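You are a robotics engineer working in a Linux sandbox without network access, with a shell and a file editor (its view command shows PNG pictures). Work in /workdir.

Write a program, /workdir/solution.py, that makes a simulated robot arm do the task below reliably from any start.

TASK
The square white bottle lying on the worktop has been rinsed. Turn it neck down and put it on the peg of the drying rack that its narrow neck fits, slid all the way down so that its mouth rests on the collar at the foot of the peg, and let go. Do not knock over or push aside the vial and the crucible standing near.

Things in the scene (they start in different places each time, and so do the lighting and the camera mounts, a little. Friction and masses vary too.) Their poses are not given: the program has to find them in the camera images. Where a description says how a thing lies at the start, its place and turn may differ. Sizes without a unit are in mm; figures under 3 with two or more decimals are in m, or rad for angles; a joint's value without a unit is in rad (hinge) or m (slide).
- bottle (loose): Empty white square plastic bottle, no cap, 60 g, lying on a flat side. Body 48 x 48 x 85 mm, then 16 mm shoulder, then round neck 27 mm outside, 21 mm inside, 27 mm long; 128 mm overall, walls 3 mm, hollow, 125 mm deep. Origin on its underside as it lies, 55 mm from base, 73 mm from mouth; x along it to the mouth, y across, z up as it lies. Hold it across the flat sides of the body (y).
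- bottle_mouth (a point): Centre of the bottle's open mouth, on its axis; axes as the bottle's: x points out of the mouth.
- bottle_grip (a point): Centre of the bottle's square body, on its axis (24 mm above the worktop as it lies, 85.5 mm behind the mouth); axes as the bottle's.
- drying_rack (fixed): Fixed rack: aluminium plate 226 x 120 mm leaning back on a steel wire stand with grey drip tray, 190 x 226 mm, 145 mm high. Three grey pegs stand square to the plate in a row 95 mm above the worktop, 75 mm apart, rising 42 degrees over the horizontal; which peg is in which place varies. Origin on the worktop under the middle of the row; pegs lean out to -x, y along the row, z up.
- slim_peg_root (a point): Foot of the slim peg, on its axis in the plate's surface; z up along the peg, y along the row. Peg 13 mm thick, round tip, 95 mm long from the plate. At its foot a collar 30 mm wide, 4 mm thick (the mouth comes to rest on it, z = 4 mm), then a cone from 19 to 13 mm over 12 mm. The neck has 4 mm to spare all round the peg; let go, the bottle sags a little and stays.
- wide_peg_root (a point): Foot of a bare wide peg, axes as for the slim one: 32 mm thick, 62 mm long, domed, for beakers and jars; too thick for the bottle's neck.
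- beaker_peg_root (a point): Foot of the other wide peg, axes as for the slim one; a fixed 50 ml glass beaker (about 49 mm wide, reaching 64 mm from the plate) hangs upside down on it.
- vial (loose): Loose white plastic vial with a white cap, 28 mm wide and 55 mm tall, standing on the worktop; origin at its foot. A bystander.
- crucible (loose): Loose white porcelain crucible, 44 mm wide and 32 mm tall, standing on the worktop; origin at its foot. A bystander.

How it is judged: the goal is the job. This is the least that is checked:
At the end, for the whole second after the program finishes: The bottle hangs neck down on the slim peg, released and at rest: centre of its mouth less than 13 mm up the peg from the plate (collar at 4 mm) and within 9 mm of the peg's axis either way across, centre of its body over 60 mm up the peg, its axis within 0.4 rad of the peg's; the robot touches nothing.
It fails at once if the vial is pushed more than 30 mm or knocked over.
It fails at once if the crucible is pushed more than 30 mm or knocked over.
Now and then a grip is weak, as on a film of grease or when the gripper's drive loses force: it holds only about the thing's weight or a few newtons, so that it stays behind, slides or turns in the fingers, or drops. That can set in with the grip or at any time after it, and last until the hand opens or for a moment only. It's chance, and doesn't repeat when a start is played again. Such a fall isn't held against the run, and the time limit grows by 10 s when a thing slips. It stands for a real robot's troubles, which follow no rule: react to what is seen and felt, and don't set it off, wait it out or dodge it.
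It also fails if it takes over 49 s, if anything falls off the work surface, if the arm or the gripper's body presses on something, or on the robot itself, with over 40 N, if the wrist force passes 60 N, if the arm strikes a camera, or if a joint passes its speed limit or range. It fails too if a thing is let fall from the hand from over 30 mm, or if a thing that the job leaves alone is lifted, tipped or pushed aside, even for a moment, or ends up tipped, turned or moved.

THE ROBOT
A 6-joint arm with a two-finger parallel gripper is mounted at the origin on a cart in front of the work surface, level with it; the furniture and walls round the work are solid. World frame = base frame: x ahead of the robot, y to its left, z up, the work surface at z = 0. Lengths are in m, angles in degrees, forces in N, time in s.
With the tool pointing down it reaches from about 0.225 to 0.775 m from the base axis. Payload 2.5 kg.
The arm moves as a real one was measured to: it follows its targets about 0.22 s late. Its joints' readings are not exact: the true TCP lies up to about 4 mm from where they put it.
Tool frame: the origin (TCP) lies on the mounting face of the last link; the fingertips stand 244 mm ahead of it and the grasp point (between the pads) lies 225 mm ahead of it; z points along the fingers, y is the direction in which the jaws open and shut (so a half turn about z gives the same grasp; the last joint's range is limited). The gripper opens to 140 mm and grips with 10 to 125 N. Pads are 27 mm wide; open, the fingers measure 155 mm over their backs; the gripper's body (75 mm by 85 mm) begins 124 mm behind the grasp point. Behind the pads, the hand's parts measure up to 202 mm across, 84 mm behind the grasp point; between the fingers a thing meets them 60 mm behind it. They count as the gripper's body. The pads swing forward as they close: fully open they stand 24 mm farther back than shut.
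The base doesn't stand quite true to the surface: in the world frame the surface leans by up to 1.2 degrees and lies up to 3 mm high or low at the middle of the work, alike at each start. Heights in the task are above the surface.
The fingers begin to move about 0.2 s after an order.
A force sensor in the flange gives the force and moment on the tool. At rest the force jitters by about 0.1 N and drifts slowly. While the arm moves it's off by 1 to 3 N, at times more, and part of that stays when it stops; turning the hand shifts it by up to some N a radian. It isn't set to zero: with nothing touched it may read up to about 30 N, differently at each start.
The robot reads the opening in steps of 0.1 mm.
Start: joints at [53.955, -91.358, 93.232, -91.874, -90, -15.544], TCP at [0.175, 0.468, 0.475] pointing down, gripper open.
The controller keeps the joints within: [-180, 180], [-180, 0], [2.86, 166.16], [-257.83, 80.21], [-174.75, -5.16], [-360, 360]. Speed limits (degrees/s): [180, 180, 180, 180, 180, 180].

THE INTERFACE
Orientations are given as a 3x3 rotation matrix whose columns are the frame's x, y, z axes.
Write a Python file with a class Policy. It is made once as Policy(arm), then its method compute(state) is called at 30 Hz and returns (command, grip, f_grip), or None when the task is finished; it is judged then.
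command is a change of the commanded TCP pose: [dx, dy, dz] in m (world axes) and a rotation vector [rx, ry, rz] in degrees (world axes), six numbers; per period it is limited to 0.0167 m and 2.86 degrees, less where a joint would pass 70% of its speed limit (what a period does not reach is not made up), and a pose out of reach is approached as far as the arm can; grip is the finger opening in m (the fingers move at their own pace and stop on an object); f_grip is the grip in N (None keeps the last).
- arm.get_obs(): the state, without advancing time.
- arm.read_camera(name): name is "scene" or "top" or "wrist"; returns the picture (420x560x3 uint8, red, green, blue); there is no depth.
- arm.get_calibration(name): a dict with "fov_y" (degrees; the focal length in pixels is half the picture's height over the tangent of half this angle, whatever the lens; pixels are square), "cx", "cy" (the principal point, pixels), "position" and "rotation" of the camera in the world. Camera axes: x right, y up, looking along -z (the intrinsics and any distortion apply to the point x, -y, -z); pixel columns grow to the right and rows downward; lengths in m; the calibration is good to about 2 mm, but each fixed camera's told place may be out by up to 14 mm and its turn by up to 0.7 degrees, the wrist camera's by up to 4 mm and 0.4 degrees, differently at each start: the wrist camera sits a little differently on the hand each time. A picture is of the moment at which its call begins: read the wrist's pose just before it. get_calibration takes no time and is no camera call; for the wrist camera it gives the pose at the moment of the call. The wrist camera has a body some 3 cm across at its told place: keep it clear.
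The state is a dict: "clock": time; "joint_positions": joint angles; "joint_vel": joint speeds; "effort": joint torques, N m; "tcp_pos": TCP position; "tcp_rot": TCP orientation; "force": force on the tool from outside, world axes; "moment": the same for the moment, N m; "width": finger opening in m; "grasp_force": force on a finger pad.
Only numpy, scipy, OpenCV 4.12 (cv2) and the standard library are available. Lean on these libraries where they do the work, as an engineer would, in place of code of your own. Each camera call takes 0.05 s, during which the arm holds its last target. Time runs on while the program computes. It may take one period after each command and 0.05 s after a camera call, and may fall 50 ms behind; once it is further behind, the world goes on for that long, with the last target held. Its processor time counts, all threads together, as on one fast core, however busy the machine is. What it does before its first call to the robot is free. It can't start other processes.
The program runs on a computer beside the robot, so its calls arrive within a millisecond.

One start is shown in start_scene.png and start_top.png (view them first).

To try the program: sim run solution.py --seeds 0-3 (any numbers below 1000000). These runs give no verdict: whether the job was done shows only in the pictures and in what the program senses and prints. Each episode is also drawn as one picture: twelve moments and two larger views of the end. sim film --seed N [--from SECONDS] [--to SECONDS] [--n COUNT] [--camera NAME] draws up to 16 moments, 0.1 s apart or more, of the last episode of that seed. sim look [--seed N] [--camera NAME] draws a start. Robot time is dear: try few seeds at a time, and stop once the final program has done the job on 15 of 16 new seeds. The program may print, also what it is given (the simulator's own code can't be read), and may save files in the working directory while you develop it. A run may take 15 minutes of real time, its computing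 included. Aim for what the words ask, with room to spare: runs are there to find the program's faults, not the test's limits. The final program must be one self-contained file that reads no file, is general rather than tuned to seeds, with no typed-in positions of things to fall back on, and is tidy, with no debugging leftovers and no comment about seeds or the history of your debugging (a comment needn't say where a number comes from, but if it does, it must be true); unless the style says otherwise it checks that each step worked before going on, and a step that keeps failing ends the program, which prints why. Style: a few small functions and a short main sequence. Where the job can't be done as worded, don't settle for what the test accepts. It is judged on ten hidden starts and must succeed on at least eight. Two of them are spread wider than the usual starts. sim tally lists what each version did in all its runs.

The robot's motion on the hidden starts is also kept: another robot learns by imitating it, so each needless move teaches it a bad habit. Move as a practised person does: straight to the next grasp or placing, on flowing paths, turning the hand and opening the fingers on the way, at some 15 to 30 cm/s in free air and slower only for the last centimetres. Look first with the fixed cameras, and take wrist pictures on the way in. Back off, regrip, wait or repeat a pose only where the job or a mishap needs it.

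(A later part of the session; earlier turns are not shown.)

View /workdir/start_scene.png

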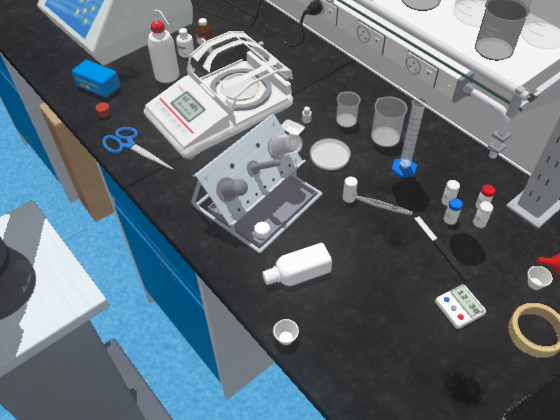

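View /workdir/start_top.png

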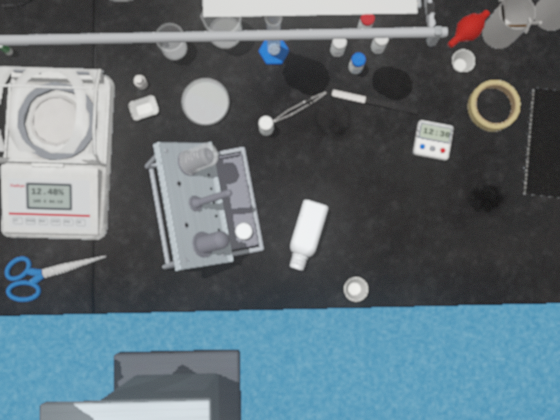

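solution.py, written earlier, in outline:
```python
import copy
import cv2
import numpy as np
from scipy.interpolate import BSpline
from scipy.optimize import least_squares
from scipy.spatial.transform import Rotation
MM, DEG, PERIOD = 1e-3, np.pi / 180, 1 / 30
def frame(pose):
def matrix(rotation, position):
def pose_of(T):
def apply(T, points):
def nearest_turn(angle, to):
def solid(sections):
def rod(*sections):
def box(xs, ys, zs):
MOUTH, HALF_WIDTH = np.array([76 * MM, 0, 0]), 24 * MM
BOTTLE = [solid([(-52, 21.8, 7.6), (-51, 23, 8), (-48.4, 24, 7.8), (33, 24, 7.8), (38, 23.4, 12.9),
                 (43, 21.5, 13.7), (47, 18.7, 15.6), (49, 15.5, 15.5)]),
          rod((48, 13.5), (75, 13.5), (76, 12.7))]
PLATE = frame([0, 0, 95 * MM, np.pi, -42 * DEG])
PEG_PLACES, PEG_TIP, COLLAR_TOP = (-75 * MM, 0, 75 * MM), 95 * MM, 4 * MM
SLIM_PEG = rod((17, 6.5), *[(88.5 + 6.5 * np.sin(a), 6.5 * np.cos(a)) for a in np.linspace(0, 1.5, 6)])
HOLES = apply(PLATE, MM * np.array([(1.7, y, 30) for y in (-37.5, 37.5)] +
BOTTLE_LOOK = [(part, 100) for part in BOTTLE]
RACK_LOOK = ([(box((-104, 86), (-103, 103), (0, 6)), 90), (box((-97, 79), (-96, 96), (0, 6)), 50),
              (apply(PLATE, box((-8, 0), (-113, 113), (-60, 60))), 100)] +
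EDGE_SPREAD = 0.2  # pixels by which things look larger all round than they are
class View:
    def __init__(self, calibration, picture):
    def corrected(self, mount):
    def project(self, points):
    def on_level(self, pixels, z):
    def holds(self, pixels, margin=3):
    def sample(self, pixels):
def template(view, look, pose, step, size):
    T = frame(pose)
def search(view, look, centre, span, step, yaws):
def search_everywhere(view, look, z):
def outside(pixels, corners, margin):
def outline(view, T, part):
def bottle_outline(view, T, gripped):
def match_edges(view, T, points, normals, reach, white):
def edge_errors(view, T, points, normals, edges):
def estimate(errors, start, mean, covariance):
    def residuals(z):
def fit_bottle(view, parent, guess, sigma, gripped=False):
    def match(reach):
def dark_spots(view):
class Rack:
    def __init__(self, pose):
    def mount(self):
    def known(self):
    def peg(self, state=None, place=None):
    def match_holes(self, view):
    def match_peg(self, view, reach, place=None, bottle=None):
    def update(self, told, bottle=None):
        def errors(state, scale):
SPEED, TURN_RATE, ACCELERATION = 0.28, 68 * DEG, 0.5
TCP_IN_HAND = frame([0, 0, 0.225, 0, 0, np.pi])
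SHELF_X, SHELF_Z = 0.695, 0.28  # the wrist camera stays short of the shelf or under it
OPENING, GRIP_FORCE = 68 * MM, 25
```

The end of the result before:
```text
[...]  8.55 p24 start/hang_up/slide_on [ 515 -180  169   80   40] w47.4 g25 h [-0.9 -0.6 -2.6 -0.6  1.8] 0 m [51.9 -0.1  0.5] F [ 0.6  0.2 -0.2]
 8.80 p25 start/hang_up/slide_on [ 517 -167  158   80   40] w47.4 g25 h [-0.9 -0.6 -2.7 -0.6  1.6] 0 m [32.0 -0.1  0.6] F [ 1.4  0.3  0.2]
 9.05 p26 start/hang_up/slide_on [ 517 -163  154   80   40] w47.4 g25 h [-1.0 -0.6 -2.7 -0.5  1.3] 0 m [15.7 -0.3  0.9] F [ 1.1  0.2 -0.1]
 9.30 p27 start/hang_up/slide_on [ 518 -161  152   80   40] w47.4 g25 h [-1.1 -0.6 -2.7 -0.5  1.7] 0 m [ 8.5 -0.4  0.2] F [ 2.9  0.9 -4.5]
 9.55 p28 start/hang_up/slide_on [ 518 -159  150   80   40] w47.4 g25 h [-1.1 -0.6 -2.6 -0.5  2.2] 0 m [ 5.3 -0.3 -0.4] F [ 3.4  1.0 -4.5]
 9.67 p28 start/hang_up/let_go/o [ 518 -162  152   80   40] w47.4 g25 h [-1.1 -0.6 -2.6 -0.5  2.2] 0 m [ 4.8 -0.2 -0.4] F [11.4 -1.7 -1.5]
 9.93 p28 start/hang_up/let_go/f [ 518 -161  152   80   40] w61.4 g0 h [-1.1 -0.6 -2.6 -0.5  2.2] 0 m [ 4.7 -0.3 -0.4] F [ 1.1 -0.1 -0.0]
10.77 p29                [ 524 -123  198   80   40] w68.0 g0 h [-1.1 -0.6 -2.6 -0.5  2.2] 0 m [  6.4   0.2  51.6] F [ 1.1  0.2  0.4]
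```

```bash
cd /workdir; cat > t5.py <<'E'
import pickle,sys
from solution import *
import solution as S
np.set_printoptions(precision=2,suppress=True,linewidth=200,sign=' ',floatmode='fixed')
U=np.r_[[1e3]*3,[1/DEG]*3]
def H(st): return matrix(st['tcp_rot'],st['tcp_pos'])@np.linalg.inv(TCP_IN_HAND)
def batch(k,show=False):
    L,P=pickle.load(open(f'd/r{k}.pkl','rb'));R=Rack(L[-1]['rack'][:6]);R.state=L[-1]['rack'].copy();R.votes=L[-1]['votes'];R.sightings=5
    obs=[]
    for i,(n,st,c,im) in enumerate(P[:-1]):
        if n!='wrist':continue
        l=next(l for l in L if l['n']>i);v=View(c,im);R.state=l['rack'] if l['sg'] else L[-1]['rack']
        cv=v.corrected(R.mount);h,s=R.match_holes(cv);b=H(st)@frame(l['held']) if st['width']<.06 else None
        pg=R.match_peg(cv,3,bottle=b)[:3]
        if l['mouth'][0]<.095 and b is not None and 'slide' in l['ph'] or len(pg[0])<12: pg=[a[:0] for a in pg]
        obs.append((i,v,h,s,pg))
    def res(x,sp=0):
        o=[((v.corrected(x[6:]).project(apply(frame(x[:6]),h))-s),edge_errors(v.corrected(x[6:]),R.peg(x),*pg)) for i,v,h,s,pg in obs]
        return o if sp else np.r_[np.concatenate([np.r_[a.ravel(),b*.3] for a,b in o]),x[6:9]*100,x[9:12]*50,x[12]*100]
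    x=least_squares(res,L[-1]['rack'],loss='cauchy',f_scale=.4,x_scale=1e-3).x
    print(k,'batch',x[:6]*U,x[6:12]*U,x[12]*100,'\n  filt ',L[-1]['rack'][:6]*U,L[-1]['rack'][6:12]*U,L[-1]['rack'][12]*100)
    if show:
      for o,(a,b) in zip(obs,res(x,1)):
        n=o[4][1];f=lambda m:np.median(b[m]) if m.any() else np.nan
        if len(a) or len(b):print('   ',o[0],len(a),np.median(a,0) if len(a) else '',np.abs(a-np.median(a,0)).max().round(2) if len(a) else '',len(b),np.array([f(n[:,0]>.8),f(n[:,0]<-.8),f(n[:,1]>.8)]))
    return L,P,x
if __name__=='__main__':
  for k in range(4):
    L,P,x=batch(k,True)
    for i,(n,st,c,im) in enumerate(P):
        l=next((l for l in L if l['n']>i),None)
        if n!='wrist' or not l or not l['sighted'] or st['width']<.06 or 'pick' not in l['ph']:continue
        v=View(c,im).corrected(x[6:]);T0=frame(x[:6]);g=pose_of(np.linalg.inv(T0)@frame(l['lying']));g[2]=.024;g[4:]=0
        p,s=fit_bottle(v,T0,g,(10,10,.01,5,.01,.01));T=T0@frame(p)
        pts,nn,e,_=match_edges(v,T,*bottle_outline(v,T,False),3,True);r=-edge_errors(v,T,pts,nn,e);X=pts[:,0]*1e3;Y=pts[:,1]*1e3
        m=lambda a:np.median(r[a]) if a.any() else np.nan
        two=lambda a:(m(a&(Y>0))+m(a&(Y<0)))/2
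        print('  b',i,'%.0f'%(v.frame[2,3]*1e3),'rear,front,sh,neck,len',np.array([two((X>-45)&(X<-10)),two((X>-5)&(X<30)),two((X>36)&(X<47)),two((X>67)&(X<74.5)),(m(X>75.9)+m(X<-51.9))/2]))
E
python3 t5.py 2>&1 | grep -v Warn
```

```text
0 batch [511.19 -69.93   1.77 100.53   0.21  -0.75] [ 3.37 -1.57  0.23 -0.03 -0.14  0.22] 0.2290055491383521 
  filt  [510.98 -70.27   1.21 100.58  -0.02  -0.88] [ 2.23 -0.99  0.41 -0.03  0.01  0.26] 0.18451690644534835
    1 0   33 [ nan  nan  nan]
    3 5 [-0.03 -0.00] 0.68 24 [  nan  3.32  3.00]
    4 7 [ 0.09 -0.03] 0.28 36 [  nan  1.30  0.02]
    5 6 [ 0.07 -0.05] 0.27 29 [  nan  0.11  0.10]
    6 5 [ 0.35  0.00] 1.48 22 [  nan -0.12  0.50]
    7 0   16 [  nan -0.01 -0.40]
    16 4 [-0.00  0.18] 3.23 0 [ nan  nan  nan]
    17 7 [-0.07 -0.03] 0.19 0 [ nan  nan  nan]
    18 7 [-0.04 -0.03] 0.3 28 [  nan  0.16  0.27]
    19 5 [-0.04  0.01] 0.39 31 [-0.06  0.27 -0.09]
    20 5 [-0.02  0.00] 0.43 25 [-0.01  0.31 -0.26]
    21 4 [ 0.31  0.09] 1.73 27 [-0.03  0.45 -0.19]
    22 0   16 [ 0.22   nan -0.16]
    23 0   26 [ 0.31  0.31 -0.07]
    24 0   42 [ 0.55  0.31 -0.10]
    25 0   55 [ 0.47  0.39  0.22]
    28 3 [ 0.19  0.09] 0.23 0 [ nan  nan  nan]
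    29 5 [ 1.45 -0.08] 2.95 0 [ nan  nan  nan]
    30 3 [-0.12  0.13] 1.66 0 [ nan  nan  nan]
  b 6 454 rear,front,sh,neck,len [-0.40 -0.44 -0.37 -0.70 -0.32]
  b 7 432 rear,front,sh,neck,len [-0.44   nan   nan -0.95 -0.42]
  b 8 378 rear,front,sh,neck,len [-0.45 -0.57 -0.61 -1.13 -0.31]
  b 9 320 rear,front,sh,neck,len [-0.45 -0.78 -0.89 -0.99 -0.33]
  b 10 276 rear,front,sh,neck,len [-0.49 -0.61 -0.90 -1.08 -0.33]
1 batch [494.00 -84.52   2.21  83.55  -0.13  -0.84] [-1.77  0.50  1.99  0.03  0.33  0.26] -0.0020711944859919604 
  filt  [493.97 -84.58   1.56  83.56  -0.22  -0.89] [-1.80  0.35  1.94 -0.01  0.31  0.22] -0.014816911894968126
    1 6 [ 0.11 -0.13] 1.18 38 [  nan   nan  0.28]
    2 6 [-0.04  0.06] 0.41 50 [ 0.36   nan  0.23]
    3 6 [-0.03  0.31] 0.29 43 [ 0.32   nan  0.27]
    4 7 [ 0.02  0.25] 0.35 31 [ 0.34   nan  0.38]
    5 4 [ 0.10  0.11] 0.14 12 [-1.98   nan  0.24]
    7 3 [ 0.14 -0.21] 0.42 24 [ 0.30   nan  0.08]
    14 4 [-0.06 -0.20] 0.27 0 [ nan  nan  nan]
    15 8 [-0.02 -0.17] 0.93 36 [-0.55   nan  0.11]
    16 6 [-0.12 -0.10] 1.13 40 [ 0.10   nan  0.29]
    17 6 [-0.08  0.10] 0.25 38 [ 0.19  0.19  0.13]
    18 7 [-0.28 -0.01] 1.66 36 [-0.07  0.31 -1.00]
    19 6 [-0.60  0.13] 2.24 22 [-0.41  0.52 -0.31]
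    21 0   14 [-0.26  0.37 -0.20]
    22 0   31 [ 0.27  0.23  0.10]
    23 0   39 [ 0.33  0.11 -0.16]
    24 0   39 [ 0.40  0.14   nan]
    26 4 [ 0.19 -0.06] 0.19 0 [ nan  nan  nan]
    27 4 [ 0.24 -0.05] 0.77 0 [ nan  nan  nan]
    29 4 [ 0.34 -0.07] 1.02 0 [ nan  nan  nan]
    30 3 [ 0.61  0.13] 2.37 0 [ nan  nan  nan]
    31 3 [-0.17  0.20] 1.22 0 [ nan  nan  nan]
  b 5 453 rear,front,sh,neck,len [-0.35 -0.42 -0.42 -0.83 -0.23]
  b 6 435 rear,front,sh,neck,len [-0.27 -0.31 -0.70 -0.76 -0.23]
  b 7 385 rear,front,sh,neck,len [-0.27 -0.23 -0.42 -0.59 -0.27]
  b 8 327 rear,front,sh,neck,len [-0.27 -0.27 -0.36 -0.86 -0.23]
  b 9 282 rear,front,sh,neck,len [-0.21 -0.35 -0.37 -1.18 -0.23]
2 batch [ 504.52 -139.10    1.27   80.58    0.09   -0.58] [ 2.62  1.42 -5.79  0.03 -0.26  0.04] 1.1406723592008219 
  filt  [ 503.09 -141.07    0.30   80.75    0.09   -0.76] [ 0.70  2.48 -1.80  0.00 -0.12 -0.02] 0.08329551891983014
    2 0   31 [ 0.48  0.14   nan]
    3 4 [-0.08  0.07] 0.46 41 [ 0.06  0.52  0.13]
    4 6 [ 0.05 -0.10] 0.91 35 [-0.03  0.26  1.56]
    5 5 [ 0.09 -0.15] 0.41 37 [-0.04  0.12 -0.78]
    6 6 [-0.02 -0.15] 1.76 36 [ 0.26 -0.08  1.03]
    7 3 [-0.15  0.18] 0.26 0 [ nan  nan  nan]
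    15 3 [-0.41  0.15] 0.97 13 [-0.10  0.60  0.37]
    16 0   27 [ 0.22  0.06  0.07]
    17 0   29 [ 0.10 -0.06  0.16]
    18 0   36 [ 0.34  0.39  0.32]
    19 0   48 [ 0.42  0.34  0.32]
    20 0   53 [ 0.34  0.46   nan]
    22 5 [ 0.05  0.06] 3.17 0 [ nan  nan  nan]
    23 4 [ 0.36  0.10] 1.45 0 [ nan  nan  nan]
    24 5 [ 0.22 -0.09] 1.83 0 [ nan  nan  nan]
    25 5 [-0.02 -0.25] 2.46 0 [ nan  nan  nan]
  b 6 454 rear,front,sh,neck,len [-0.78 -0.77 -0.63 -0.74 -0.40]
  b 7 416 rear,front,sh,neck,len [-0.48 -0.49 -0.72 -0.96 -0.32]
  b 8 356 rear,front,sh,neck,len [-0.47 -0.45 -0.63 -0.68 -0.20]
  b 9 304 rear,front,sh,neck,len [-0.45 -0.36 -0.53 -1.01 -0.12]
3 batch [ 528.78 -104.07    2.28   80.78   -0.06   -0.64] [-0.71 -1.96  3.43 -0.25 -0.22 -0.10] -0.955530401480787 
  filt  [ 529.71 -105.79    1.89   80.77   -0.05   -0.59] [-0.12 -0.27  0.56 -0.13 -0.15 -0.08] -0.08493811919606255
    2 0   25 [ 0.60 -0.52   nan]
    3 5 [-0.07 -0.01] 0.46 29 [-0.07  2.52   nan]
    4 6 [-0.03 -0.12] 0.31 40 [ 0.09  0.01  0.61]
    5 7 [-0.09  0.02] 0.68 37 [ 1.90  0.18 -0.21]
    6 7 [-0.12  0.11] 0.47 28 [ 0.15  1.00 -0.20]
    7 7 [-0.06  0.13] 0.66 24 [-0.06  0.88  0.26]
    8 6 [ 0.10  0.16] 0.98 0 [ nan  nan  nan]
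    15 4 [ 2.29 -0.15] 0.39 19 [ 0.79  0.78 -0.54]
    16 3 [ 1.30 -0.28] 0.42 19 [ 2.75 -0.69  0.44]
    17 0   26 [ 1.70  1.20 -0.18]
    18 0   30 [ 0.39 -0.03  0.47]
    19 0   42 [ 0.54  0.86  0.74]
    20 0   55 [ 0.28  0.59  0.07]
    23 4 [-0.04 -0.04] 0.28 0 [ nan  nan  nan]
    24 3 [ 0.13 -0.17] 0.33 0 [ nan  nan  nan]
    25 4 [ 0.08  0.03] 0.15 0 [ nan  nan  nan]
    26 4 [-0.23 -0.09] 0.89 0 [ nan  nan  nan]
  b 6 450 rear,front,sh,neck,len [  nan -0.28 -0.28 -0.70 -0.27]
  b 7 426 rear,front,sh,neck,len [-0.69 -0.64 -0.72 -0.77 -0.26]
  b 8 371 rear,front,sh,neck,len [-0.50 -0.70 -0.79 -0.91 -0.49]
  b 9 314 rear,front,sh,neck,len [-0.81 -0.82 -0.75 -1.10 -0.70]
  b 10 271 rear,front,sh,neck,len [-0.90 -0.96 -0.67 -1.17 -1.20]
```

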